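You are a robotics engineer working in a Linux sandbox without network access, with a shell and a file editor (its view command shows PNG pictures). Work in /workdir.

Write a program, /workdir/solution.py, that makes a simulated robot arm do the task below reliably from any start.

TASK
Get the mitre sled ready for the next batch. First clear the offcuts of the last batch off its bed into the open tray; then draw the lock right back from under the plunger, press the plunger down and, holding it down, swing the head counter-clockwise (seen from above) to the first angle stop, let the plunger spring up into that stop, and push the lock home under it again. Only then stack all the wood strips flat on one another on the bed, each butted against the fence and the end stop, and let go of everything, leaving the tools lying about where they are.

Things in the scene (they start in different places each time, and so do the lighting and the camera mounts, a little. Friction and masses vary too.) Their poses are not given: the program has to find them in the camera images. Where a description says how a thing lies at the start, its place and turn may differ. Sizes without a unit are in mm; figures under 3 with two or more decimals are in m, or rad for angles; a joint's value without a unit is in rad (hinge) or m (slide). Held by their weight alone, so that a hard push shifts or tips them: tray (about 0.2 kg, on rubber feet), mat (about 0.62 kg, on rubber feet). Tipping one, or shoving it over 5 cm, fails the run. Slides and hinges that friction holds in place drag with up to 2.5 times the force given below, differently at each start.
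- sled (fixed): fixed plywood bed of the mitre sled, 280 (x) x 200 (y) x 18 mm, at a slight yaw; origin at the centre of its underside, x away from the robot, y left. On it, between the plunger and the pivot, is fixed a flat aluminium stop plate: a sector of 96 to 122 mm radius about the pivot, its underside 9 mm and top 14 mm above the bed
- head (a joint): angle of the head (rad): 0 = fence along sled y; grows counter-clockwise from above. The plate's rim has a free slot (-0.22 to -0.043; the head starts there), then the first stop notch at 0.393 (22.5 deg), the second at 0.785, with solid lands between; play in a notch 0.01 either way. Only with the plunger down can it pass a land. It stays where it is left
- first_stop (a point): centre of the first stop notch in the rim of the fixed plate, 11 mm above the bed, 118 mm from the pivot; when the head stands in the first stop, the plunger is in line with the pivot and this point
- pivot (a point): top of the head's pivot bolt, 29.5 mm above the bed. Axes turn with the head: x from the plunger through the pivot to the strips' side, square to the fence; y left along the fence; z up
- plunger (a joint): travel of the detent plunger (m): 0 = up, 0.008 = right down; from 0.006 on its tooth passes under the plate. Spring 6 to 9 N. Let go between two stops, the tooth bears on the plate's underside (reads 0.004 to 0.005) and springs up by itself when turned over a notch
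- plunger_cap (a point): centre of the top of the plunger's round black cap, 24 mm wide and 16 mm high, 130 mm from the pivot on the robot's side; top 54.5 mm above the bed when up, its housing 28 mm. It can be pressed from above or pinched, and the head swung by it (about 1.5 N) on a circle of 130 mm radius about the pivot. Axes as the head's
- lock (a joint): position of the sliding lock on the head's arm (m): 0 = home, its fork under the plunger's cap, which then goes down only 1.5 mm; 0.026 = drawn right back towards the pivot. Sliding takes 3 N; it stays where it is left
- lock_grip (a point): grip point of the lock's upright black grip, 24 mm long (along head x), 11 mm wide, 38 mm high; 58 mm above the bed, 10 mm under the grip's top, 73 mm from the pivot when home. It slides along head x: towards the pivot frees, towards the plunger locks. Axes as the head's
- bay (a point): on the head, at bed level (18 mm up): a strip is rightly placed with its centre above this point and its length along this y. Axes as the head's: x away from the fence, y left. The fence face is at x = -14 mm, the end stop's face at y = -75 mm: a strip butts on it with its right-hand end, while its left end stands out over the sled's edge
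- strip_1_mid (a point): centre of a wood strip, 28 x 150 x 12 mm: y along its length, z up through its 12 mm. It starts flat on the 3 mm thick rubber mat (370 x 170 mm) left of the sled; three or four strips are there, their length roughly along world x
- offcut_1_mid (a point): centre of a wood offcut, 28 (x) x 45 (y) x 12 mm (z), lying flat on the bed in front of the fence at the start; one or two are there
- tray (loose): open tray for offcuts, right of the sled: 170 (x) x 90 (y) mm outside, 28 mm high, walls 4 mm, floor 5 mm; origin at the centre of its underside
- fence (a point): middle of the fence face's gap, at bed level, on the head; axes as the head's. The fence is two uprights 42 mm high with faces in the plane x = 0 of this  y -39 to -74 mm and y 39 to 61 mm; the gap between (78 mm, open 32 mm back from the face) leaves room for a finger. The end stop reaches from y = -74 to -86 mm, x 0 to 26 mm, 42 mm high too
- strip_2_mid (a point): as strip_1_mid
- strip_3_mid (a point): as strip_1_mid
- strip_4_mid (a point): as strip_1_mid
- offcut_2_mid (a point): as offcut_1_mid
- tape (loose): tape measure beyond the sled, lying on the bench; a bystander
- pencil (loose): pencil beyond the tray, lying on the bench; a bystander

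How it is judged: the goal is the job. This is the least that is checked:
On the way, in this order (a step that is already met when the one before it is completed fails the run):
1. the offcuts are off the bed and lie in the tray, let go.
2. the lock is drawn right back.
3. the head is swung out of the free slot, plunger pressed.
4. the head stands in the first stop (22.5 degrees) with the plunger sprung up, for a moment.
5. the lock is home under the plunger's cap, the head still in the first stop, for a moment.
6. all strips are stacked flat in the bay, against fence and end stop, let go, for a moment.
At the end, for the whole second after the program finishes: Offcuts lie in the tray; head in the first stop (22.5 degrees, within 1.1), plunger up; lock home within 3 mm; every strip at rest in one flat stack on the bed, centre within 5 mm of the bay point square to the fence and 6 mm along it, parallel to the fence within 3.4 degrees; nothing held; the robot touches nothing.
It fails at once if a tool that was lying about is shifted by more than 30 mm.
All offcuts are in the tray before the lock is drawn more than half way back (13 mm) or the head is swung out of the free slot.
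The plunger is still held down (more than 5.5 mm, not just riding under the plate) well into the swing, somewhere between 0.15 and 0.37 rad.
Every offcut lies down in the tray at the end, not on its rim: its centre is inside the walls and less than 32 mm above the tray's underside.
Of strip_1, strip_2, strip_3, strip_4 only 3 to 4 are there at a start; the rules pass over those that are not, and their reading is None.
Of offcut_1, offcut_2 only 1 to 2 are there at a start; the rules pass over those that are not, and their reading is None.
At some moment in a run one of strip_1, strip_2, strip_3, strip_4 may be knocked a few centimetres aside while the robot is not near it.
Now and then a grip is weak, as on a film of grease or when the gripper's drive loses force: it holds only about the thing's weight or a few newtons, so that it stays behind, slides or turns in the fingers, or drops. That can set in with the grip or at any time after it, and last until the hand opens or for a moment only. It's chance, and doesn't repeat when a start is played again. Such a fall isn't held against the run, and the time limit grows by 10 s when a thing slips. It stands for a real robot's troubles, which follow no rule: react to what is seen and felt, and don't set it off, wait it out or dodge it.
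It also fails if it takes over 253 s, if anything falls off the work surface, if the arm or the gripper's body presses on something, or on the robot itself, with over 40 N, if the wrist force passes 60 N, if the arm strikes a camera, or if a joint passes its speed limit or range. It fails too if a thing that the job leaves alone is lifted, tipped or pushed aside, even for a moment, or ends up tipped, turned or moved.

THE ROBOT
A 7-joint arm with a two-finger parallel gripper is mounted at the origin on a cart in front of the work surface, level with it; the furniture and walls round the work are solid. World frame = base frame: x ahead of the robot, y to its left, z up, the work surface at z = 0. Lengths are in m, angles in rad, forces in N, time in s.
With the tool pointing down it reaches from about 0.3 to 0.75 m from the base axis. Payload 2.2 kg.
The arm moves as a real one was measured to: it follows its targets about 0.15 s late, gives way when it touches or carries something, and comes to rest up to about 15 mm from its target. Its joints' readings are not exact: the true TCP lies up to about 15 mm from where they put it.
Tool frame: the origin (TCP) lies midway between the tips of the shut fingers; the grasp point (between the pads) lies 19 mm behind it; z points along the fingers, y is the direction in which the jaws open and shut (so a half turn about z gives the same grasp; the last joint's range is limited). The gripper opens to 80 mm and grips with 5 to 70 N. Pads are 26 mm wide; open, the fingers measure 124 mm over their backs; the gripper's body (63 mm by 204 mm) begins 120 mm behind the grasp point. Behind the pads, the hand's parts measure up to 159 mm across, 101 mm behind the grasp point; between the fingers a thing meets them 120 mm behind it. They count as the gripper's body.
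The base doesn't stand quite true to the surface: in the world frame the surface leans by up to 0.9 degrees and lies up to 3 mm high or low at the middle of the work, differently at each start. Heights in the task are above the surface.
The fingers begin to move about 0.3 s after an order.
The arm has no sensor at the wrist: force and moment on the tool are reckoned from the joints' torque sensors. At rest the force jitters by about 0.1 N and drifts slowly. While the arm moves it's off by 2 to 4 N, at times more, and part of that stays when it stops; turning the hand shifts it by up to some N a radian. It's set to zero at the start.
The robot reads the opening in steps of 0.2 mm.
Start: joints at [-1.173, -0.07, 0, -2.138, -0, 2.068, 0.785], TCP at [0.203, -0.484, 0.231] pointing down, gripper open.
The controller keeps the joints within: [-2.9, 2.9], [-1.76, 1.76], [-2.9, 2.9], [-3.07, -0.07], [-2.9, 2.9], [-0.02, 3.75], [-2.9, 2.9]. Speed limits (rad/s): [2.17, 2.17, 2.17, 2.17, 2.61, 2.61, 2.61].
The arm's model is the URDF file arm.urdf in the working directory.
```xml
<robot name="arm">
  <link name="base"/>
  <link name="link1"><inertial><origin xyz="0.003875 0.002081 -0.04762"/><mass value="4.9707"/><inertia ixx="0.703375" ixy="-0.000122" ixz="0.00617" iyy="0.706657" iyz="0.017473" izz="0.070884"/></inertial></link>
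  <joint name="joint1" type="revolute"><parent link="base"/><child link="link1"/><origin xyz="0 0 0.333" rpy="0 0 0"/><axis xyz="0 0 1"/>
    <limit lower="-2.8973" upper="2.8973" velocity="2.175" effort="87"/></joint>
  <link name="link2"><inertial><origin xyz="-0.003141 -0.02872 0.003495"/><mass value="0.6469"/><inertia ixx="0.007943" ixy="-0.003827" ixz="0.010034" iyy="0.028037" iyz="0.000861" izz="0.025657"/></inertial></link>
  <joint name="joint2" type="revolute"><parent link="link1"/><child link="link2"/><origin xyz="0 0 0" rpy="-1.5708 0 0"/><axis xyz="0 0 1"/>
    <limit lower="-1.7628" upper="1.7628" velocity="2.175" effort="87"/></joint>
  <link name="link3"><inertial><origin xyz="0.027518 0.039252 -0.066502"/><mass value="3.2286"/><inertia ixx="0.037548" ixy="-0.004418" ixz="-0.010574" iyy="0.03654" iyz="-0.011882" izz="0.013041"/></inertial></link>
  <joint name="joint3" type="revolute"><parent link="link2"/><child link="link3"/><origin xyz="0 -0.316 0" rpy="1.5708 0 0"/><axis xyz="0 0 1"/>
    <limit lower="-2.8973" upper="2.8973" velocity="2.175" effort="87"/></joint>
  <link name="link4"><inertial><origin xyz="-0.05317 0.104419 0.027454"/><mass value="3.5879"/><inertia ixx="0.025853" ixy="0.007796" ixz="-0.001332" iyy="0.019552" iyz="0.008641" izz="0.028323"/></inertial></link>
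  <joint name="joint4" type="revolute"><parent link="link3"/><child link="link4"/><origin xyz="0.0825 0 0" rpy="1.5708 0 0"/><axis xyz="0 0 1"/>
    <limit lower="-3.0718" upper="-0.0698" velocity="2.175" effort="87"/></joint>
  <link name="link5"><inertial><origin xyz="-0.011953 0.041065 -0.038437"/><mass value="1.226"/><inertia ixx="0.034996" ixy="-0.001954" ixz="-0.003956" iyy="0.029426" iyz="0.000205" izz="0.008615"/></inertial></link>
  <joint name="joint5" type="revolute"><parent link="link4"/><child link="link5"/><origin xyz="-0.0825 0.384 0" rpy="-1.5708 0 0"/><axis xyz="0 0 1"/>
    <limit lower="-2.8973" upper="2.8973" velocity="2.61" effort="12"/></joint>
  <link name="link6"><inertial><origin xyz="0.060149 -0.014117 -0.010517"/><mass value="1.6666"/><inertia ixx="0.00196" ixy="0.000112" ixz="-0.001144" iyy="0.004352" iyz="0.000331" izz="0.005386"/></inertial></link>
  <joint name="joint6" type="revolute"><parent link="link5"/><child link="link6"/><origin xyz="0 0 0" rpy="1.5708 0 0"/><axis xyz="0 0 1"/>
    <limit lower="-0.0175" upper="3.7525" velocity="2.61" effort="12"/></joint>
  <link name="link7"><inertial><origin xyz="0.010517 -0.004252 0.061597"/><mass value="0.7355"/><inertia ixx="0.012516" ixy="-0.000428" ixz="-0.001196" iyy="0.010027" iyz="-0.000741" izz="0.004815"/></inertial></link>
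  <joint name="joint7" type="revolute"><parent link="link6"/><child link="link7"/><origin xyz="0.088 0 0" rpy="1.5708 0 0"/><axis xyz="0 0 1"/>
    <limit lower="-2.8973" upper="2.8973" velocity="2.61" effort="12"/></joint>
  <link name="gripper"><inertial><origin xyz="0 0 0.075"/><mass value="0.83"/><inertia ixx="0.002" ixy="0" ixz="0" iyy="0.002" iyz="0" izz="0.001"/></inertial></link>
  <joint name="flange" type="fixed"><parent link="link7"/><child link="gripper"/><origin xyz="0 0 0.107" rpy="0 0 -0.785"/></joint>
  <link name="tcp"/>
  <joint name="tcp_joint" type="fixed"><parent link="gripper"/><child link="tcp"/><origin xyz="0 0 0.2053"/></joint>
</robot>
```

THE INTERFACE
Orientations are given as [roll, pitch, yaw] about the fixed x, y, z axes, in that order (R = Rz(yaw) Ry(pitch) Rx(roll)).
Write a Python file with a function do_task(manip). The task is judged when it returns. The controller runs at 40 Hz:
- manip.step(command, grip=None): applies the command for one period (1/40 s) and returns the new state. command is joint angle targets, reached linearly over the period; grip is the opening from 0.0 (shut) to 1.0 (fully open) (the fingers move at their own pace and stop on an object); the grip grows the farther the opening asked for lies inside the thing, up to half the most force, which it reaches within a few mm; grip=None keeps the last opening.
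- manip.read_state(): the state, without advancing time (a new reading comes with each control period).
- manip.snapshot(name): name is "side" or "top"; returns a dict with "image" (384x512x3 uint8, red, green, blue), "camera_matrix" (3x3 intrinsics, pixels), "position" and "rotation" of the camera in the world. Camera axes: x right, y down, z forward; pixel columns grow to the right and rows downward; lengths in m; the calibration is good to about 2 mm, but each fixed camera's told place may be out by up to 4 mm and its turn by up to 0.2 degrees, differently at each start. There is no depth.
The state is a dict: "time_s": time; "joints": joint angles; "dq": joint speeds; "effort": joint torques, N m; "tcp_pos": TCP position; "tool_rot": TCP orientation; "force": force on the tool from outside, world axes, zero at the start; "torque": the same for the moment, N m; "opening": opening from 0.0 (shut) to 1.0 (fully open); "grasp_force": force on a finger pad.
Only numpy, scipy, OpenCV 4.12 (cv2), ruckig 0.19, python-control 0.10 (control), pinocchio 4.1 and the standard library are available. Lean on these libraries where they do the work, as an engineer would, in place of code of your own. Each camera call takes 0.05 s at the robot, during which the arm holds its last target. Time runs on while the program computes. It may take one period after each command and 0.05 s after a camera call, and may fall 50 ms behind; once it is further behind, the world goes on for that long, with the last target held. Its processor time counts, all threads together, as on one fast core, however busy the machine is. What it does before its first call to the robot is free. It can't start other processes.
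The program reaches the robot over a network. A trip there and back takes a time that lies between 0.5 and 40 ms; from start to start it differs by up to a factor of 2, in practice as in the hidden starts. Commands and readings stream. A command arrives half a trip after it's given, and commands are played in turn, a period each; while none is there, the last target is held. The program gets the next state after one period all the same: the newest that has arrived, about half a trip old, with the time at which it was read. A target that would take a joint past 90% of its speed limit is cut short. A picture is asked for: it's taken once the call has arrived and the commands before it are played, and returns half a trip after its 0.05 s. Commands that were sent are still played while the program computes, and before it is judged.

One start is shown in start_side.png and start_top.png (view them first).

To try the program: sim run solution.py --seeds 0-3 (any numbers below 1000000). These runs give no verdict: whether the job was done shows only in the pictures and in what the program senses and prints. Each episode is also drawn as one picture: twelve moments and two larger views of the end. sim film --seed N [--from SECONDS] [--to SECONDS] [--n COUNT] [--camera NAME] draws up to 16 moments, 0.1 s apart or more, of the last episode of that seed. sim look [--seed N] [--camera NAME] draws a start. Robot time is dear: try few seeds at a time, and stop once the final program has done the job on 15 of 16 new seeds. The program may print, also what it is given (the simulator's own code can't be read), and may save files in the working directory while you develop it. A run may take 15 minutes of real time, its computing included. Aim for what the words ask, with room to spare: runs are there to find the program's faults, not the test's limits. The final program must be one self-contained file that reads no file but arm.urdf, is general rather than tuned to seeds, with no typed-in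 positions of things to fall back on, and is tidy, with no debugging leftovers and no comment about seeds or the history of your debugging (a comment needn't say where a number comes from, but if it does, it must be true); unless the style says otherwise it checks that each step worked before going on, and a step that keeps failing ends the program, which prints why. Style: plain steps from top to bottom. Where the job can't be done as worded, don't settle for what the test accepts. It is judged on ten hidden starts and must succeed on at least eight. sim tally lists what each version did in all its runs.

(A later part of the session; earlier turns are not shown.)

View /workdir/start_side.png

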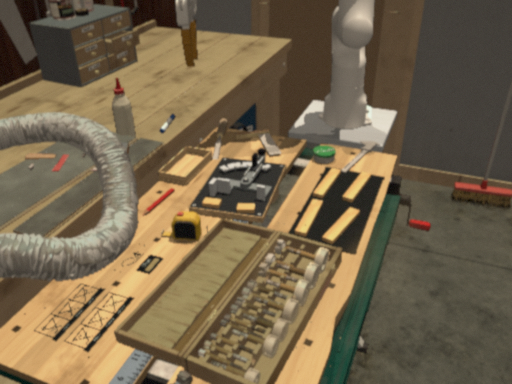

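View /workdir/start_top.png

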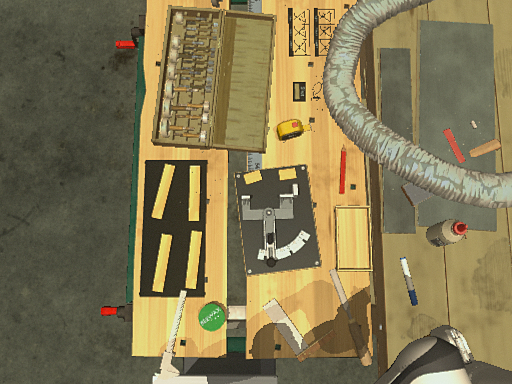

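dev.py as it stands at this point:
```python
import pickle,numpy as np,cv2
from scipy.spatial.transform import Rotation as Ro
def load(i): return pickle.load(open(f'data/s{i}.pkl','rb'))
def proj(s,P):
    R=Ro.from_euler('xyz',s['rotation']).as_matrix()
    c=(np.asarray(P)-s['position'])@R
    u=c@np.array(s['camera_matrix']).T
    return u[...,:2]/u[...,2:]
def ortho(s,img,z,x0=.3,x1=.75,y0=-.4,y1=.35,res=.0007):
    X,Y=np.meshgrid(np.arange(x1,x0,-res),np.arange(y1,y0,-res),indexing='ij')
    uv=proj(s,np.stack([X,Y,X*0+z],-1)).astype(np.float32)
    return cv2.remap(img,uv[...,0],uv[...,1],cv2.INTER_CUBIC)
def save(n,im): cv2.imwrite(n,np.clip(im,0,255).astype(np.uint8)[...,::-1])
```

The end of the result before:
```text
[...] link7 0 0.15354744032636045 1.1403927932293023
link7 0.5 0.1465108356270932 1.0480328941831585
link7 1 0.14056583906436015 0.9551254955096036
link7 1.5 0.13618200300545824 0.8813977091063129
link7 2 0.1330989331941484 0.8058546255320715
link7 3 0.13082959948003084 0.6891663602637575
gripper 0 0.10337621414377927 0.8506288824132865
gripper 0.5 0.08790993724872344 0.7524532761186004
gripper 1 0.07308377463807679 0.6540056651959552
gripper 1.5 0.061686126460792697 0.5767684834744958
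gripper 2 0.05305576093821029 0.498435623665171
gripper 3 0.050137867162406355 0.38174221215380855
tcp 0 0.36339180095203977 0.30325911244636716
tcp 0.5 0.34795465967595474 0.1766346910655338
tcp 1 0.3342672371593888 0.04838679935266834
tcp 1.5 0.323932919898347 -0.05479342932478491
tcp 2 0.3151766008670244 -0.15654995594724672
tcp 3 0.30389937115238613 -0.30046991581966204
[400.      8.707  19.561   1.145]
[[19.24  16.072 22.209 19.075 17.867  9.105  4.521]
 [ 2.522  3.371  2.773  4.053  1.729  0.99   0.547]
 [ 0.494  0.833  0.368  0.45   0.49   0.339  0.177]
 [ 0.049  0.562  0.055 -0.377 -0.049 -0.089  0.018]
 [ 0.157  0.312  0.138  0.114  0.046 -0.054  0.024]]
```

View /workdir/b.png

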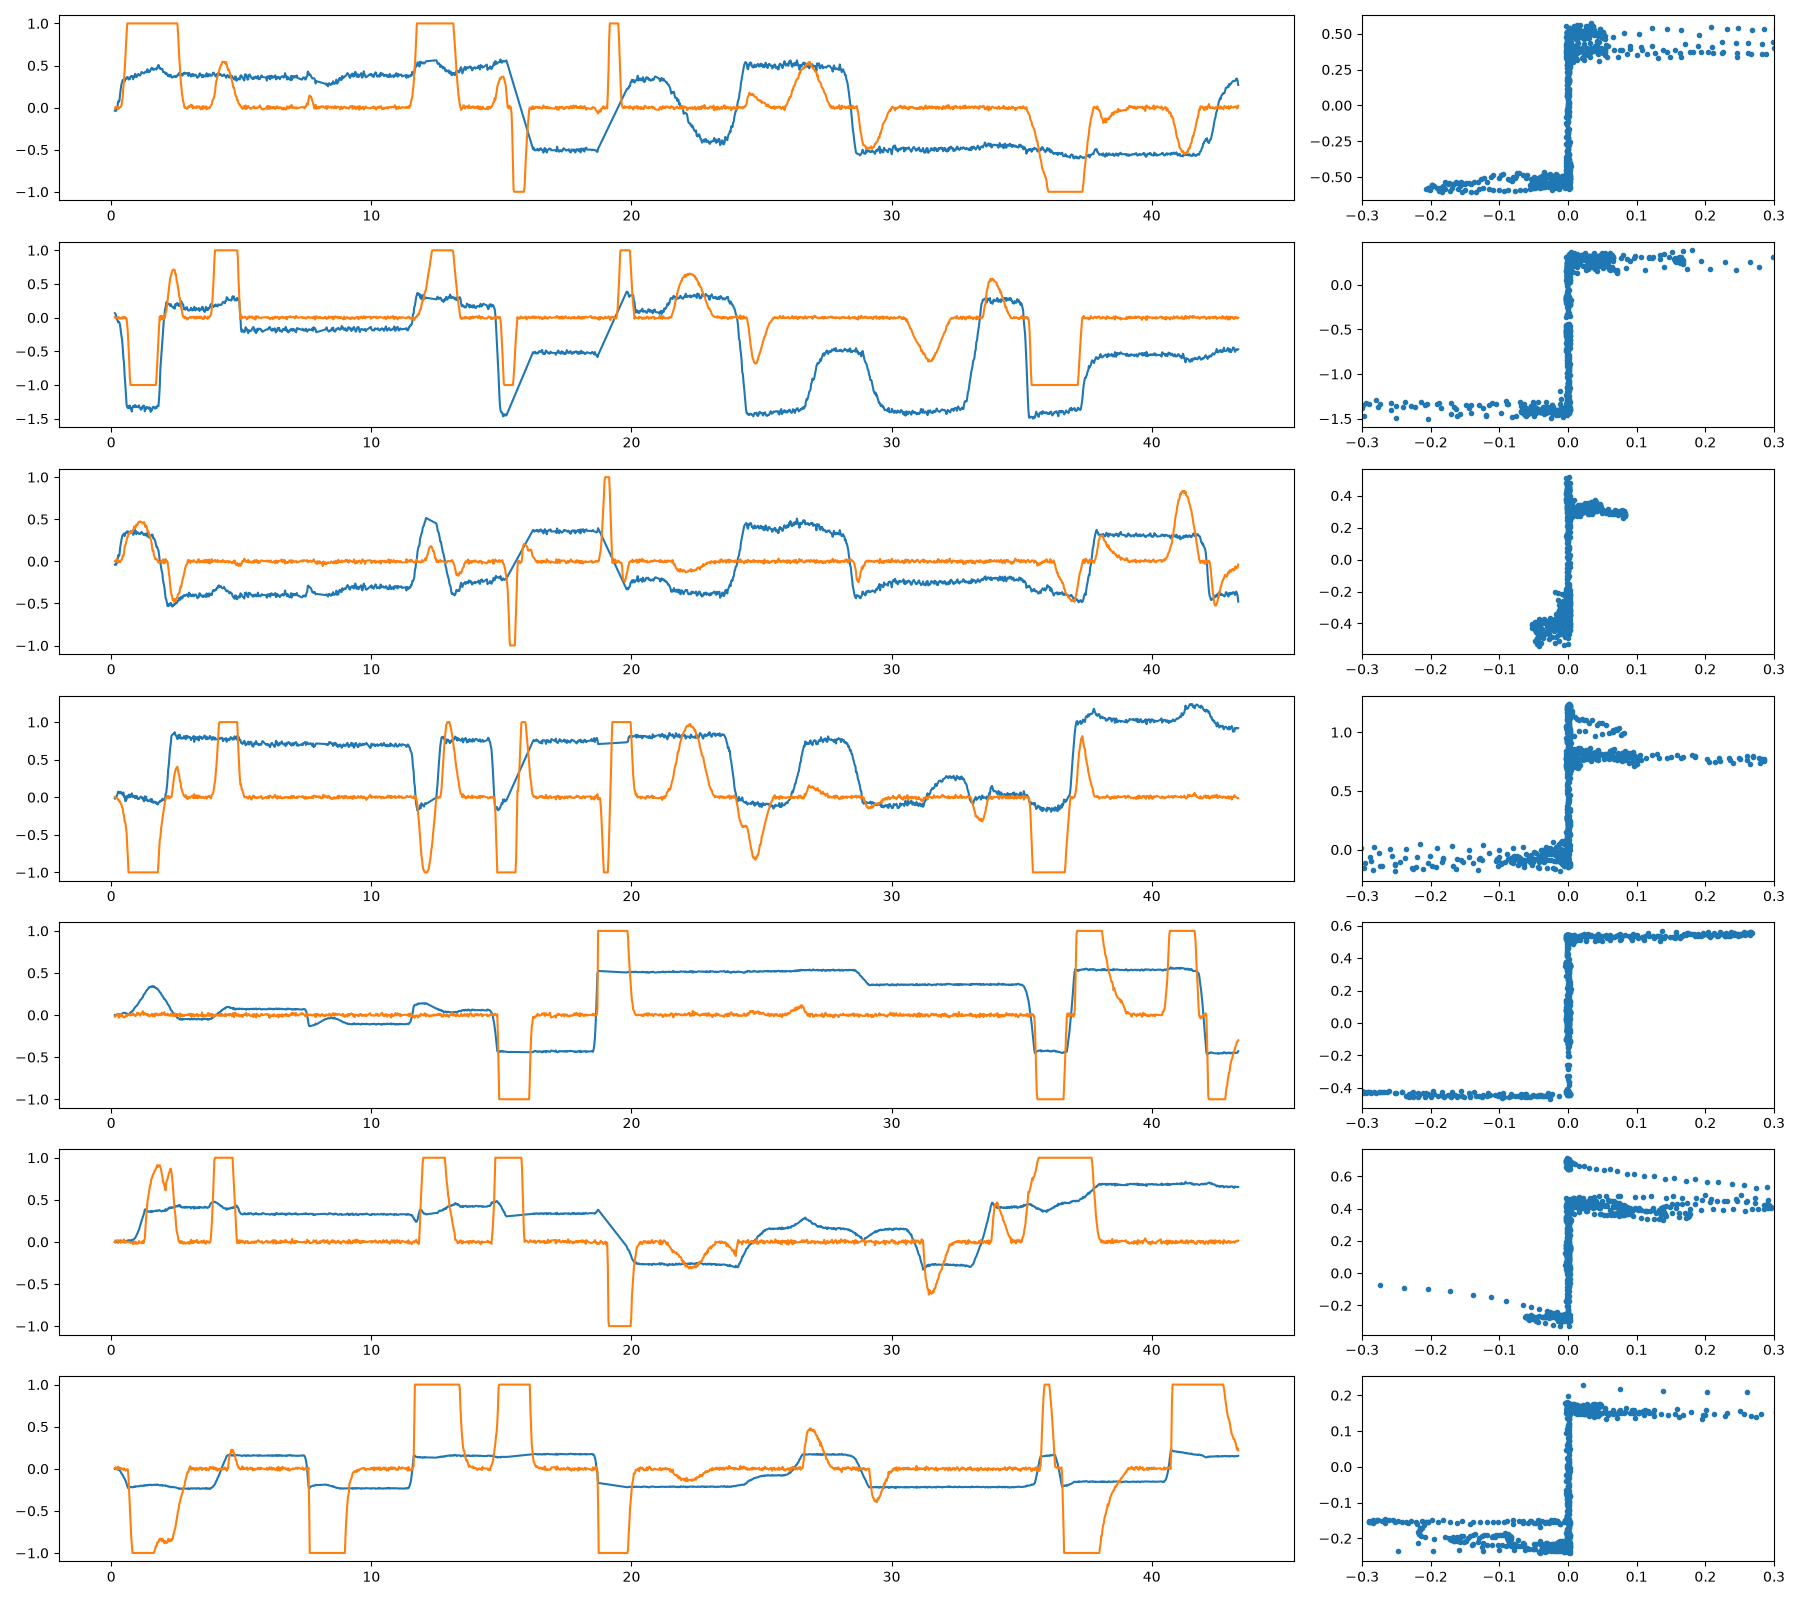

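```bash
cd /workdir; cat > geo.py <<'E'
from dev import *
from scipy.optimize import minimize
from scipy.ndimage import map_coordinates as mc
import matplotlib.pyplot as plt
np.set_printoptions(precision=4,suppress=True,linewidth=150)
def pl(p,P):
    P=np.asarray(P,float);c,s=np.cos(p[2]),np.sin(p[2])
    return np.stack([p[0]+c*P[...,0]-s*P[...,1],p[1]+s*P[...,0]+c*P[...,1],P[...,2]],-1)
def samp(s,im,P):
    u=proj(s,P);return mc(im,[u[...,1],u[...,0]],order=1)
def view(s,im,p,z,xs,ys):
    X,Y=np.meshgrid(xs,ys,indexing='ij');uv=proj(s,pl(p,np.stack([X,Y,X*0+z],-1))).astype(np.float32)
    return cv2.remap(im,uv[...,0],uv[...,1],cv2.INTER_CUBIC)
init=[(461,186,.085),(450,179,0),(467,194,-.165),(474,198,.14),(454,187,-.17),(467,184,.03),(462,174,-.02),(467,189,-.17)]
S=np.array([[a*.128,b*.088,.019] for a in(1,-1) for b in (1,-1)])
A=[];P=[];xs=np.arange(.16,-.16,-.0004);ys=np.arange(.12,-.12,-.0004)
for i,(u,v,a) in enumerate(init):
    d=load(i);s=d['top'][0];im=np.mean([k['image'] for k in d['top']],0).astype(np.float32)
    g=cv2.GaussianBlur(im[...,2],(0,0),1.)
    p=np.array([.75-v*.0011,.35-u*.0011,a])
    ring=np.array([[x,y,0] for x in(-.002,0,.002) for y in (-.002,0,.002)]);SS=(S[:,None]+ring).reshape(-1,3)
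    p=minimize(lambda p:-samp(s,g,pl(p,SS)).sum(),p,method='Nelder-Mead',options=dict(initial_simplex=p+np.r_[np.zeros((1,3)),np.diag([.002,.002,.01])],xatol=1e-5)).x
    print(i,p);P.append(p);A.append(view(s,im,p,.032,xs,ys))
pickle.dump(P,open('data/P.pkl','wb'))
plt.figure(figsize=(12,15));plt.imshow(np.clip(np.mean(A,0)/255,0,1),extent=[120,-120,-160,160]);plt.xticks(range(-120,121,10));plt.yticks(range(-160,161,10));plt.grid(alpha=.25);plt.tight_layout();plt.savefig('a.png')
E
python3 geo.py
```

View /workdir/a.png

```text
0 [ 0.5458 -0.1562  0.0825]
1 [ 0.5544 -0.1433  0.0103]
2 [ 0.5368 -0.159  -0.1644]
3 [ 0.5324 -0.1701  0.1346]
4 [ 0.5519 -0.1486 -0.1715]
5 [ 0.5481 -0.1639  0.0262]
6 [ 0.5586 -0.1577 -0.0343]
7 [ 0.5432 -0.1635 -0.1706]
```

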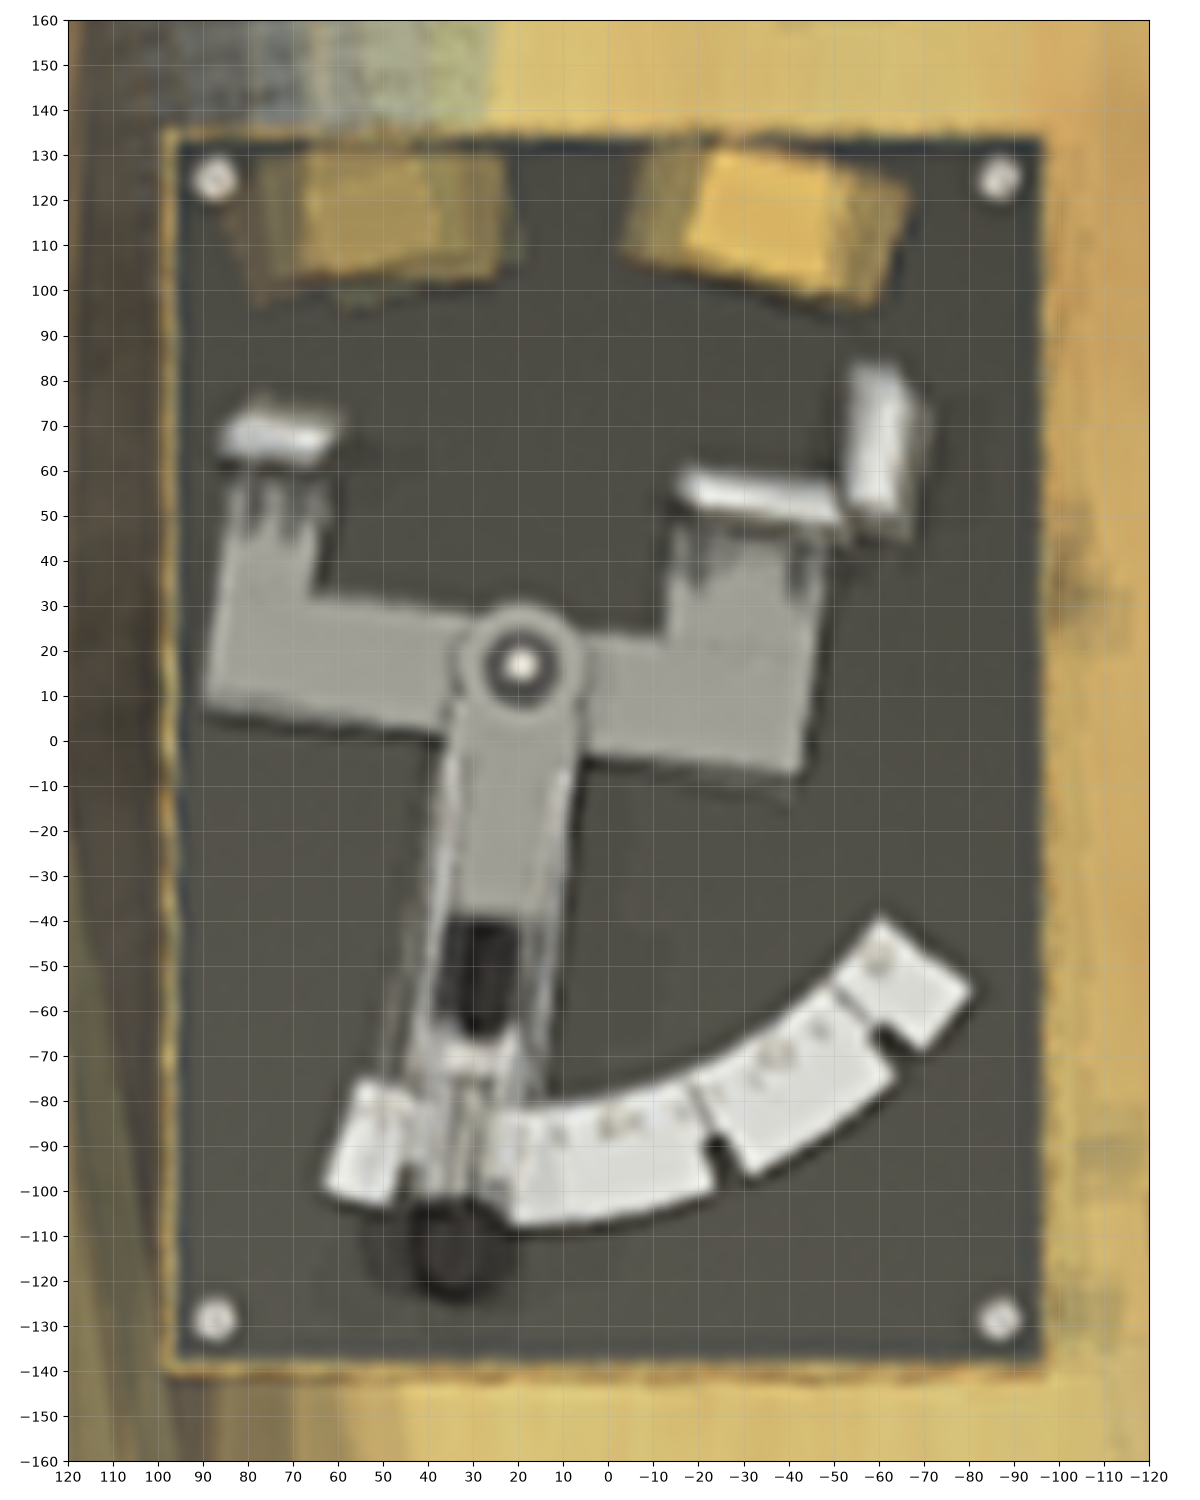

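```bash
cd /workdir; mkdir -p parts; cat > parts/0head.py <<'E'
"""Get the mitre sled ready: clear the offcuts, set the head to the first stop, stack the strips.

Things are located in the top camera's picture ("scene" coordinates). Touches on the sled and the
mat tie those coordinates to the arm's own readings. Units are m, rad, N and s.
A pose in the plane is (x, y, yaw).
"""
from collections import deque

import cv2
import numpy as np
import pinocchio as pin
from scipy.optimize import minimize
from scipy.spatial.transform import Rotation

cv2.setNumThreads(1)

DT = 1 / 40
UP = np.array([0.0, 0.0, 1.0])
MAX_OPENING = 0.080
TRIES = 4

BED = (0.280, 0.200)
BED_Z = 0.018
MAT = (0.370, 0.170)
MAT_Z = 0.003
TRAY = (0.170, 0.090)
TRAY_RIM_Z = 0.028
TRAY_FLOOR_Z = 0.005
STRIP = (0.150, 0.028)
OFFCUT = (0.045, 0.028)
WOOD_H = 0.012
FIRST_STOP = 0.393
CAP_R = 0.130
CAP_Z = BED_Z + 0.0545
LOCK_R = 0.073
LOCK_TOP_Z = BED_Z + 0.068
LOCK_TRAVEL = 0.026
FENCE_TOP_Z = BED_Z + 0.042

# Details of the sled's build, measured in its pictures.
SCREWS = np.array([[0.128, 0.088], [0.128, -0.088], [-0.128, 0.088], [-0.128, -0.088]])
PIVOT = (0.015, 0.020)                     # in the sled's frame
FENCE = np.array([0.046, 0.007])           # in the head's frame
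BAY = FENCE + (0.014, 0.001)


class Failed(Exception):
    """A step that could not be done."""


def wrap(angle, period=2 * np.pi):
    return (angle + period / 2) % period - period / 2


def heading(yaw):
    return np.array([np.cos(yaw), np.sin(yaw), 0.0])


def at(pose, xy, z):
    """Points xy in the frame of a pose, at height z, as scene points."""
    xy = np.asarray(xy, float)
    c, s = np.cos(pose[2]), np.sin(pose[2])
    x = pose[0] + c * xy[..., 0] - s * xy[..., 1]
    y = pose[1] + s * xy[..., 0] + c * xy[..., 1]
    return np.stack([x, y, np.zeros_like(x) + z], -1)


def within(pose, points):
    """Scene points as xy in the frame of a pose."""
    c, s = np.cos(pose[2]), np.sin(pose[2])
    return (np.asarray(points)[..., :2] - pose[:2]) @ np.array([[c, -s], [s, c]])


def inside(pose, size, points, margin=0.0):
    return np.all(np.abs(within(pose, points)) < np.array(size) / 2 + margin, axis=-1)


def head_pose(sled, angle):
    return np.r_[at(sled, PIVOT, 0)[:2], sled[2] + angle]


E
cat > parts/2arm.py <<'E'
# ---------------------------------------------------------------- moving

MODEL = pin.buildModelFromUrdf("arm.urdf")
DATA = MODEL.createData()
TCP, FLANGE = MODEL.getFrameId("tcp"), MODEL.getFrameId("gripper")

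# The arm's response, fitted to logged free moves: a spring and damper at the flange and in each
# joint, dry friction, and a steady torque error.
FLANGE_K = np.array([750, 750, 750, 15, 15, 15.0])
FLANGE_D = np.array([37, 37, 37, 2, 2, 2.0])
JOINT_K = np.array([37, 30, 42, 35, 33, 18, 9.0])
JOINT_D = np.array([4.7, 6.3, 5.2, 7.0, 3.2, 2.0, 1.0])
FRICTION = np.array([0.92, 1.55, 0.69, 0.84, 0.90, 0.63, 0.33])
STEADY_TORQUE = np.array([-0.08, -1.0, -0.1, 0.7, 0.09, 0.15, -0.03])


def forward(q):
    pin.framesForwardKinematics(MODEL, DATA, q)
    return DATA.oMf[TCP].translation.copy(), DATA.oMf[TCP].rotation.copy()


def jacobian(q, frame=TCP):
    return pin.computeFrameJacobian(MODEL, DATA, q, frame, pin.LOCAL_WORLD_ALIGNED)


def inverse(position, yaw, q, rounds=2):
    """Joints near q that point the tool down at a position; joint 3 stays at zero."""
    c, s = np.cos(yaw), np.sin(yaw)
    goal = np.array([[c, s, 0], [s, -c, 0], [0, 0, -1.0]])
    q, used = q.copy(), [0, 1, 3, 4, 5, 6]
    for _ in range(rounds):
        p, rot = forward(q)
        q[used] += np.linalg.solve(jacobian(q)[:, used], np.r_[position - p, pin.log3(goal @ rot.T)])
    return q


class Calibration:
    """Kalman estimate of (scene position of the TCP) - (its position by the joint readings).

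    Unknowns: 7 joint offsets, and the scene's shift (3), turn, scale and lean (2).
    """

    def __init__(self, centre):
        self.centre = centre
        self.value = np.zeros(14)
        self.cov = np.diag(np.r_[[0.006] * 7, 0.004, 0.004, 0.003, 0.003, 0.003, 0.009, 0.009] ** 2)

    def basis(self, q):
        x, y = forward(q)[0][:2] - self.centre
        return np.c_[jacobian(q)[:3], np.eye(3), [-y, x, 0], [x, y, 0], [0, 0, x], [0, 0, y]]

    def offset(self, q):
        return self.basis(q) @ self.value

    def update(self, q, normal, point, sigma):
        """With the joints reading q, the TCP lay in the plane through a scene point."""
        row = normal @ self.basis(q)
        miss = normal @ (point - forward(q)[0]) - row @ self.value
        gain = self.cov @ row / (row @ self.cov @ row + sigma ** 2)
        self.value = self.value + gain * miss
        self.cov = self.cov - np.outer(gain, row @ self.cov)
        print('   calib', np.round(normal, 2), 'miss %.1f' % (miss * 1e3), np.round(self.offset(q) * 1e3, 1))  #DBG


class Arm:
    """Straight moves of the down-pointing tool in scene coordinates, with friction made up for."""

    def __init__(self, manip, centre):
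        self.manip = manip
        self.calibration = Calibration(centre)
        self.state = manip.read_state()
        self.q = np.array(self.state["joints"])
        self.goal, rot = forward(self.q)
        self.yaw = np.arctan2(rot[1, 0], rot[0, 0])
        self.speed = np.zeros(7)
        self.trim = np.zeros(7)
        self.sent = deque([self.q] * 3, maxlen=3)
        self.forces = deque([self.state["force"]], maxlen=4)
        self.width = MAX_OPENING
        self.log = []  #DBG

    @property
    def position(self):
        q = self.state["joints"]
        return forward(q)[0] + self.calibration.offset(q)

    @property
    def lag(self):
        """From the TCP to where it should be by now."""
        return forward(self.sent[0])[0] - forward(self.state["joints"])[0]

    @property
    def force(self):
        return np.mean(self.forces, axis=0)

    @property
    def opening(self):
        return self.state["opening"] * MAX_OPENING

    def step(self, free=True):
        """One period towards self.goal. The integral term learns only while the tool is free."""
        q = inverse(self.goal - self.calibration.offset(self.q), self.yaw, self.q)
        speed = (q - self.q) / DT
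        acceleration = np.clip((speed - self.speed) / DT, -6, 6)
        error = self.sent[0] - self.state["joints"]
        if free:
            beyond = error - np.clip(error, -0.0003, 0.0003)
            rate = KI * np.clip(beyond / E1, -1, 1) / (1 + (speed / 0.08) ** 2)
            self.trim = np.clip(self.trim + rate * DT, -1.5, 1.5)
        sliding = np.clip(speed / 0.008, -1, 1)
        push = np.clip(0.9 * sliding + error / E0, -FC + 0.4 * np.minimum(sliding, 0),
                       FC + 0.4 * np.maximum(sliding, 0))
        jac = jacobian(q, FLANGE)
        stiffness = jac.T * FLANGE_K @ jac + np.diag(JOINT_K)
        damping = jac.T * FLANGE_D @ jac + np.diag(JOINT_D)
        torque = (damping @ speed + pin.crba(MODEL, DATA, q) @ acceleration
                  + FRICTION * (push + self.trim) + STEADY_TORQUE)
        self.q, self.speed = q, speed
        self.sent.append(q)
        self.state = self.manip.step(q + np.linalg.solve(stiffness, torque), self.width / MAX_OPENING)
        self.forces.append(self.state["force"])
        self.log.append(dict(self.state, goal=self.goal.copy(), pos=self.position, lag=self.lag, trim=self.trim.copy(), ref=self.sent[0], cmd=q + np.linalg.solve(stiffness, torque)))  #DBG

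    def wait(self, seconds, free=True):
        for _ in range(round(seconds / DT)):
            self.step(free)

    def settle(self, tolerance=0.0008, seconds=1.0):
        for _ in range(round(seconds / DT)):
            self.step()
            if np.linalg.norm(self.goal - self.position) < tolerance:
                break

    def follow(self, path, seconds, free=True):
        """Run smoothly along path(u) = (position, yaw), u from 0 to 1."""
        count = int(np.ceil(seconds / DT))
        for t in np.arange(1, count + 1) / count:
            self.goal, self.yaw = path(t ** 3 * (10 - 15 * t + 6 * t * t))
            self.step(free)

    def move(self, goal, yaw=None, speed=0.28, free=True):
        start, start_yaw = self.goal, self.yaw
        turn = 0.0 if yaw is None else yaw - start_yaw
        distance = np.linalg.norm(goal - start)
        joint_travel = np.abs(inverse(goal, start_yaw + turn, self.q, 6) - self.q).max()
        seconds = max(0.25, distance / speed, 2.2 * np.sqrt(distance), joint_travel / 0.95)
        self.follow(lambda u: (start + u * (goal - start), start_yaw + u * turn), seconds, free)

E
cat > fake.py <<'E'
import numpy as np,pinocchio as pin
class Fake:
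    def __init__(s,g,seed,delay):
        s.g=g;r=np.random.default_rng(seed);s.q=np.array([-1.173,-.07,0,-2.138,0,2.068,.785]);s.v=np.zeros(7);s.buf=[s.q.copy()]*(delay+1);s.t=0
        s.f=g['FRICTION']*r.uniform(.8,1.25,7);s.b=g['STEADY_TORQUE']+r.normal(0,.2,7)*s.f;s.D=g['MODEL'].createData();s.l=np.zeros(7)
    def read_state(s):return dict(joints=s.q.copy(),dq=s.v.copy(),force=np.zeros(3),time_s=s.t,opening=1)
    def step(s,c,grip=None):
        g=s.g;s.buf.append(c.copy());a=s.buf.pop(0);b=s.buf[0];J=g['jacobian'](s.q,g['FLANGE'])
        K=J.T*g['FLANGE_K']@J+np.diag([40,30,50,25,35,25,10]);D=J.T*g['FLANGE_D']@J+np.diag(g['JOINT_D']);h=.005
        Mi=np.linalg.inv(pin.crba(g['MODEL'],s.D,s.q)+np.diag([.2,.2,.2,.2,.08,.08,.05]))
        for k in range(5):
            v=s.v+h*Mi@(K@(a+(b-a)*(k+1)/5-s.q)-D@s.v-s.b+s.l)
            for it in range(5):
                for j in range(7):
                    n=min(s.f[j],max(-s.f[j],s.l[j]-v[j]/(h*Mi[j,j])));v+=h*Mi[j]*(n-s.l[j]);s.l[j]=n
            s.v=v;s.q=s.q+h*v
        s.t+=.025;return s.read_state()
def trial(p):
    g={};exec(open('parts/0head.py').read()+open('parts/2arm.py').read(),g);g.update(zip(('KI','E1','E0','FC'),p));o=[]
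    for seed,dl in((0,1),(1,2),(2,3),(3,2)):
        a=g['Arm'](Fake(g,seed,dl),np.array([.55,-.15]));e=[];e2=[];sl=[];ro=[]
        for P,y,sp in[((.5,-.1,.12),0,.28),((.5,-.1,.04),0,.28),((.5,-.1,.02),0,.015),((.48,-.1,.02),0,.015),((.48,-.12,.02),0,.015),((.62,.15,.1),0,.28),((.62,.15,.02),0,.1),((.6,-.1,.1),-1.2,.28),((.6,-.1,.03),-1.2,.1),((.6,-.11,.03),-1.2,.01)]:
            n=len(a.log);a.move(np.array(P),y,sp)
            if sp<.02:sl.append(max(np.linalg.norm(l['lag']) for l in a.log[n:]))
            a.wait(.2);e.append(np.linalg.norm(a.lag));a.wait(.6);e2.append(max(np.linalg.norm(l['lag']) for l in a.log[-10:]));ro.append(abs(a.q-a.state['joints'])[4:].max())
        o.append([np.mean(e),np.mean(e2),np.max(e2),np.mean(sl),np.mean(ro),max(np.linalg.norm(l['lag']) for l in a.log)])
    return p,np.round(np.mean(o,0)*1e3,2)
if __name__=='__main__':
    import itertools,multiprocessing as mp
    for r in mp.Pool(4).map(trial,list(itertools.product((.5,1.5),(.003,),(.002,.004,.008),(.5,.7,.9)))):print(*r)
E
time OMP_NUM_THREADS=1 python3 fake.py
```

```bash
cd /workdir; cat > parts/1see.py <<'E'
# ---------------------------------------------------------------- seeing

CELL = 0.002
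# Plan view of the part of the bench that the arm can reach.
PLAN = np.stack(np.meshgrid(np.arange(0.26, 0.80, CELL), np.arange(-0.52, 0.40, CELL), indexing="ij"), -1)
WORLD = np.zeros(3)


class Picture:
    """A few averaged frames of the top camera, to be read at scene points."""

    def __init__(self, manip, frames=2):
        shots = [manip.snapshot("top") for _ in range(frames)]
        self.rgb = np.mean([shot["image"] for shot in shots], axis=0, dtype=np.float32)
        self.matrix = np.array(shots[0]["camera_matrix"])
        self.position = np.array(shots[0]["position"])
        self.rotation = Rotation.from_euler("xyz", shots[0]["rotation"]).as_matrix()
        self.red, _, self.blue = cv2.split(self.rgb)
        self.warmth = (self.red - self.blue) / (self.red + self.blue + 40)    # high on wood, 0 on grey

    def read(self, layer, points):
        pixels = (points - self.position) @ (self.rotation @ self.matrix.T)
        uv = (pixels[..., :2] / pixels[..., 2:]).astype(np.float32)
        values = cv2.remap(layer, uv.reshape(len(uv), -1, 2), None, cv2.INTER_LINEAR)
        return values.reshape(uv.shape[:-1] + layer.shape[2:])

    def plan(self, layer, z):
        return self.read(layer, at(WORLD, PLAN, z))


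def patch(xs, ys):
    return np.stack(np.meshgrid(xs, ys, indexing="ij"), -1)


def outline(size, grow=0.0):
    """Points along the sides of a centred rectangle, each moved outwards by grow."""
    a, b = np.array(size) / 2
    xs, ys = (np.linspace(0.002 - half, half - 0.002, max(3, round(half * 1000))) for half in (a, b))
    return np.vstack([patch(xs, [-b - grow, b + grow]).reshape(-1, 2),
                      patch([-a - grow, a + grow], ys).reshape(-1, 2)])


def filling(size):
    return patch(*(np.arange(0.002 - side / 2, side / 2 - 0.001, CELL) for side in size)).reshape(-1, 2)


def search(plan, groups, yaws):
    """Best pose and its score: the sum of weight x the plan's mean over each (points, weight) group."""
    best = (None, -np.inf)
    for yaw in yaws:
        cells = [np.round(at((0, 0, yaw), points, 0)[:, :2] / CELL).astype(int) for points, _ in groups]
        half = np.abs(np.vstack(cells)).max(axis=0)
        kernel = np.zeros(2 * half + 1, np.float32)
        for cell, (_, weight) in zip(cells, groups):
            np.add.at(kernel, tuple((cell + half).T), weight / len(cell))
        _, score, _, (col, row) = cv2.minMaxLoc(cv2.filter2D(plan, -1, kernel))
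        if score > best[1]:
            best = (np.r_[PLAN[row, col], yaw], score)
    return best


def refine(score, pose, turn=0.02):
    simplex = pose + np.vstack([np.zeros(3), np.diag([0.0015, 0.0015, turn])])
    options = {"initial_simplex": simplex, "xatol": 1e-4, "fatol": np.inf, "maxfev": 150}
    return minimize(lambda p: -score(p), pose, method="Nelder-Mead", options=options).x


def fit_edges(picture, layer, pose, size, z):
    """Refine the pose of a rectangle on which the layer is higher than round it."""
    sides = np.stack([outline(size, -0.0018), outline(size, 0.0018)])
    return refine(lambda p: np.subtract(*picture.read(layer, at(p, sides, z))).mean(), pose)


def find_sled(picture):
    """The sled is known by its bright stop plate and four corner screws on the dark bed."""
    def arcs(*radii):
        angles = np.linspace(0.12, 0.92, 50)
        return np.vstack([PIVOT - r * np.c_[np.cos(angles), np.sin(angles)] for r in radii])

    def round_screws(radius):
        angles = np.arange(8) * np.pi / 4
        return (SCREWS[:, None] + radius * np.c_[np.cos(angles), np.sin(angles)]).reshape(-1, 2)

    screws = round_screws(0.002)
    groups = [(arcs(0.101, 0.109, 0.117), 1), (arcs(0.090, 0.128), -1), (screws, 1), (round_screws(0.008), -1)]
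    pose, score = search(picture.plan(picture.blue, BED_Z), groups, np.arange(-0.4, 0.41, 0.02))
    print('   sled score', score)  #DBG
    if score < 50:
        raise Failed("the sled is not to be seen")
    soft = cv2.GaussianBlur(picture.blue, (0, 0), 0.8)
    rim = np.stack([arcs(0.098, 0.120), arcs(0.094, 0.124)])
    return refine(lambda p: 2 * picture.read(soft, at(p, screws, BED_Z)).mean()
                  + np.subtract(*picture.read(soft, at(p, rim, BED_Z + 0.014))).mean(), pose, 0.01)


def find_head_angle(picture, sled):
    """The angle at which the bright tops of the fence and the end stop fit the picture."""
    tops = [((-0.004, 0.050), (0.008, 0.022)), ((-0.004, -0.0565), (0.008, 0.035)),
            ((0.013, -0.080), (0.026, 0.012))]
    sides = np.stack([np.vstack([FENCE + centre + outline(size, grow) for centre, size in tops])
                      for grow in (-0.002, 0.002)])
    angles = np.arange(-0.3, 0.9, 0.003)
    points = np.array([at(head_pose(sled, angle), sides, FENCE_TOP_Z) for angle in angles])
    return angles[np.argmax(picture.read(picture.blue, points).mean(axis=2) @ (1, -1))]


def find_lock(picture, head):
    """How far the lock is drawn back, from where its black grip ends on the head's grey arm."""
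    travels = np.arange(-0.006, 0.033, 0.0005)
    ends = patch([-0.015, -0.009, 0.009, 0.015], [-0.003, 0, 0.003])
    points = np.array([at(head, ends + (travel - LOCK_R, 0), LOCK_TOP_Z) for travel in travels])
    return travels[np.argmax(picture.read(picture.blue, points).mean(axis=2) @ (0, -1, -1, 1))]


def find_mat(picture):
    dark = -np.log(picture.red + 20)
    groups = [(outline(MAT, -0.004), 1), (outline(MAT, 0.004), -1)]
    pose, score = search(picture.plan(dark, MAT_Z), groups, np.arange(-0.2, 0.21, 0.025))
    print('   mat score', score)  #DBG
    if score < 0.4:
        raise Failed("the mat is not to be seen")
    return fit_edges(picture, dark, pose, MAT, MAT_Z)


def find_tray(picture, sled):
    """The tray has the bench's colour, so it is known by the lines of its rim, right of the sled."""
    shade = np.log(picture.rgb.sum(axis=2) + 30)
    lines = np.minimum(cv2.morphologyEx(shade, cv2.MORPH_GRADIENT, np.ones((3, 3), np.uint8)), 0.25)
    plan = picture.plan(lines, TRAY_RIM_Z) * (within(sled, PLAN)[..., 1] < -BED[1] / 2 - 0.008)
    groups = [(outline(TRAY, 0.0), 0.5), (outline(TRAY, -0.004), 0.5),
              (outline(np.array(TRAY) - 0.032), -0.7)]
    pose, score = search(plan, groups, np.arange(-0.4, 0.41, 0.025))
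    print('   tray score', score)  #DBG
    if score < 0.06:
        raise Failed("the tray is not to be seen")
    return pose


E
cat > tv.py <<'E'
from dev import *
import time,matplotlib.pyplot as plt
exec(open('parts/0head.py').read()+open('parts/1see.py').read())
class Mn:
    def __init__(s,d):s.d=d;s.i=0
    def snapshot(s,n):s.i+=1;return s.d[n][s.i%4]
A=[];O=[]
for i in range(8):
    t=time.time();p=Picture(Mn(load(i)));sl=find_sled(p);an=find_head_angle(p,sl);h=head_pose(sl,an);m=find_mat(p);tr=find_tray(p,sl)
    print(i,sl.round(4),round(an,3),round(find_lock(p,h),4),m.round(3),tr.round(3),time.time()-t)
    A.append(p.read(p.rgb,at(h,patch(np.arange(.1,-.16,-.0004),np.arange(.1,-.1,-.0004)),.06)))
    im=cv2.resize(p.rgb,None,fx=4,fy=4,interpolation=cv2.INTER_CUBIC)
    for u in proj(load(i)['top'][0],at(tr,outline(TRAY)[::5],.028)):cv2.circle(im,tuple((u*4+2).astype(int)),1,(0,0,255),-1)
    c=(proj(load(i)['top'][0],at(tr,(0,0),.028))*4).astype(int);O.append(im[c[1]-180:c[1]+180,c[0]-140:c[0]+140])
save('b.png',np.vstack([np.hstack(O[:4]),np.hstack(O[4:])]))
plt.figure(figsize=(11,14));plt.imshow(np.clip(np.mean(A,0)/255,0,1),extent=[100,-100,-160,100]);plt.xticks(range(-100,101,10));plt.yticks(range(-160,101,10));plt.grid(alpha=.25);plt.tight_layout();plt.savefig('a.png')
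E
python3 tv.py
```

View /workdir/a.png

View /workdir/b.png

```text
(0.5, 0.003, 0.002, 0.5) [1.23 1.16 2.57 1.9  2.87 9.4 ]
(0.5, 0.003, 0.002, 0.7) [0.99 0.8  1.33 1.64 1.59 9.32]
(0.5, 0.003, 0.002, 0.9) [0.96 0.77 1.13 1.83 1.34 8.97]
(0.5, 0.003, 0.004, 0.5) [1.12 1.07 2.19 1.78 2.28 9.84]
(0.5, 0.003, 0.004, 0.7) [0.97 0.86 1.5  1.61 1.75 9.28]
(0.5, 0.003, 0.004, 0.9) [1.03 0.85 1.44 1.55 1.84 8.82]
(0.5, 0.003, 0.008, 0.5) [1.02 0.99 1.72 1.81 2.33 9.37]
(0.5, 0.003, 0.008, 0.7) [0.86 0.81 1.48 1.45 1.8  8.63]
(0.5, 0.003, 0.008, 0.9) [0.91 0.86 1.4  1.58 2.12 8.36]
(1.5, 0.003, 0.002, 0.5) [1.27 0.86 1.76 2.11 1.15 9.43]
(1.5, 0.003, 0.002, 0.7) [0.93 0.64 1.25 1.84 1.03 9.68]
(1.5, 0.003, 0.002, 0.9) [1.12 0.67 1.04 1.81 0.82 9.19]
(1.5, 0.003, 0.004, 0.5) [1.25 0.82 1.57 2.11 1.03 9.57]
(1.5, 0.003, 0.004, 0.7) [1.21 0.77 1.44 1.63 0.94 9.6 ]
(1.5, 0.003, 0.004, 0.9) [1.14 0.83 1.29 1.75 1.22 9.15]
(1.5, 0.003, 0.008, 0.5) [ 1.27  1.03  2.02  2.25  1.31 10.63]
(1.5, 0.003, 0.008, 0.7) [1.15 0.92 1.68 1.96 1.21 9.77]
(1.5, 0.003, 0.008, 0.9) [1.17 0.95 1.62 1.85 1.35 8.48]

real	0m20.042s
user	0m59.574s
sys	0m0.531s
```

```text
   sled score 249.47372436523438
   mat score 1.4501850605010986
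   tray score 0.21941904723644257
0 [ 0.5457 -0.1562  0.0803] -0.183 0.0015 [ 0.534  0.116 -0.002] [ 0.518 -0.358 -0.025] 0.9366574287414551
   sled score 186.44676208496094
   mat score 1.5134557485580444
   tray score 0.20832598209381104
1 [ 0.5547 -0.1431  0.0098] -0.186 0.0015 [ 0.527  0.12  -0.003] [ 0.504 -0.352 -0.025] 0.8682348728179932
   sled score 241.07130432128906
   mat score 1.5541768074035645
   tray score 0.21878765523433685
2 [ 0.5369 -0.1594 -0.1652] -0.099 0.0015 [0.534 0.116 0.003] [ 0.508 -0.358  0.   ] 0.8966772556304932
   sled score 197.8057861328125
   mat score 1.5498220920562744
   tray score 0.2183440625667572
3 [ 0.5325 -0.1703  0.134 ] -0.09 0.0005 [0.529 0.111 0.003] [ 0.508 -0.36   0.   ] 0.999108076095581
   sled score 255.3169403076172
   mat score 1.5558239221572876
   tray score 0.23768538236618042
4 [ 0.5521 -0.1485 -0.1701] -0.081 0.002 [ 0.526  0.115 -0.006] [ 0.5   -0.356  0.   ] 0.8632240295410156
   sled score 248.81333923339844
   mat score 1.5248053073883057
   tray score 0.22204625606536865
5 [ 0.5479 -0.1637  0.0259] -0.126 0.0015 [ 0.529  0.115 -0.002] [ 0.506 -0.356  0.   ] 0.8615720272064209
   sled score 194.47726440429688
   mat score 1.209874153137207
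   tray score 0.22468645870685577
6 [ 0.5589 -0.1575 -0.0344] -0.081 0.0025 [0.531 0.114 0.   ] [ 0.506 -0.358 -0.025] 0.8485851287841797
   sled score 197.279541015625
   mat score 1.5664222240447998
   tray score 0.2196165770292282
7 [ 0.5431 -0.1637 -0.1696] -0.135 0.0 [0.532 0.116 0.003] [ 0.514 -0.354 -0.025] 0.6989409923553467
```

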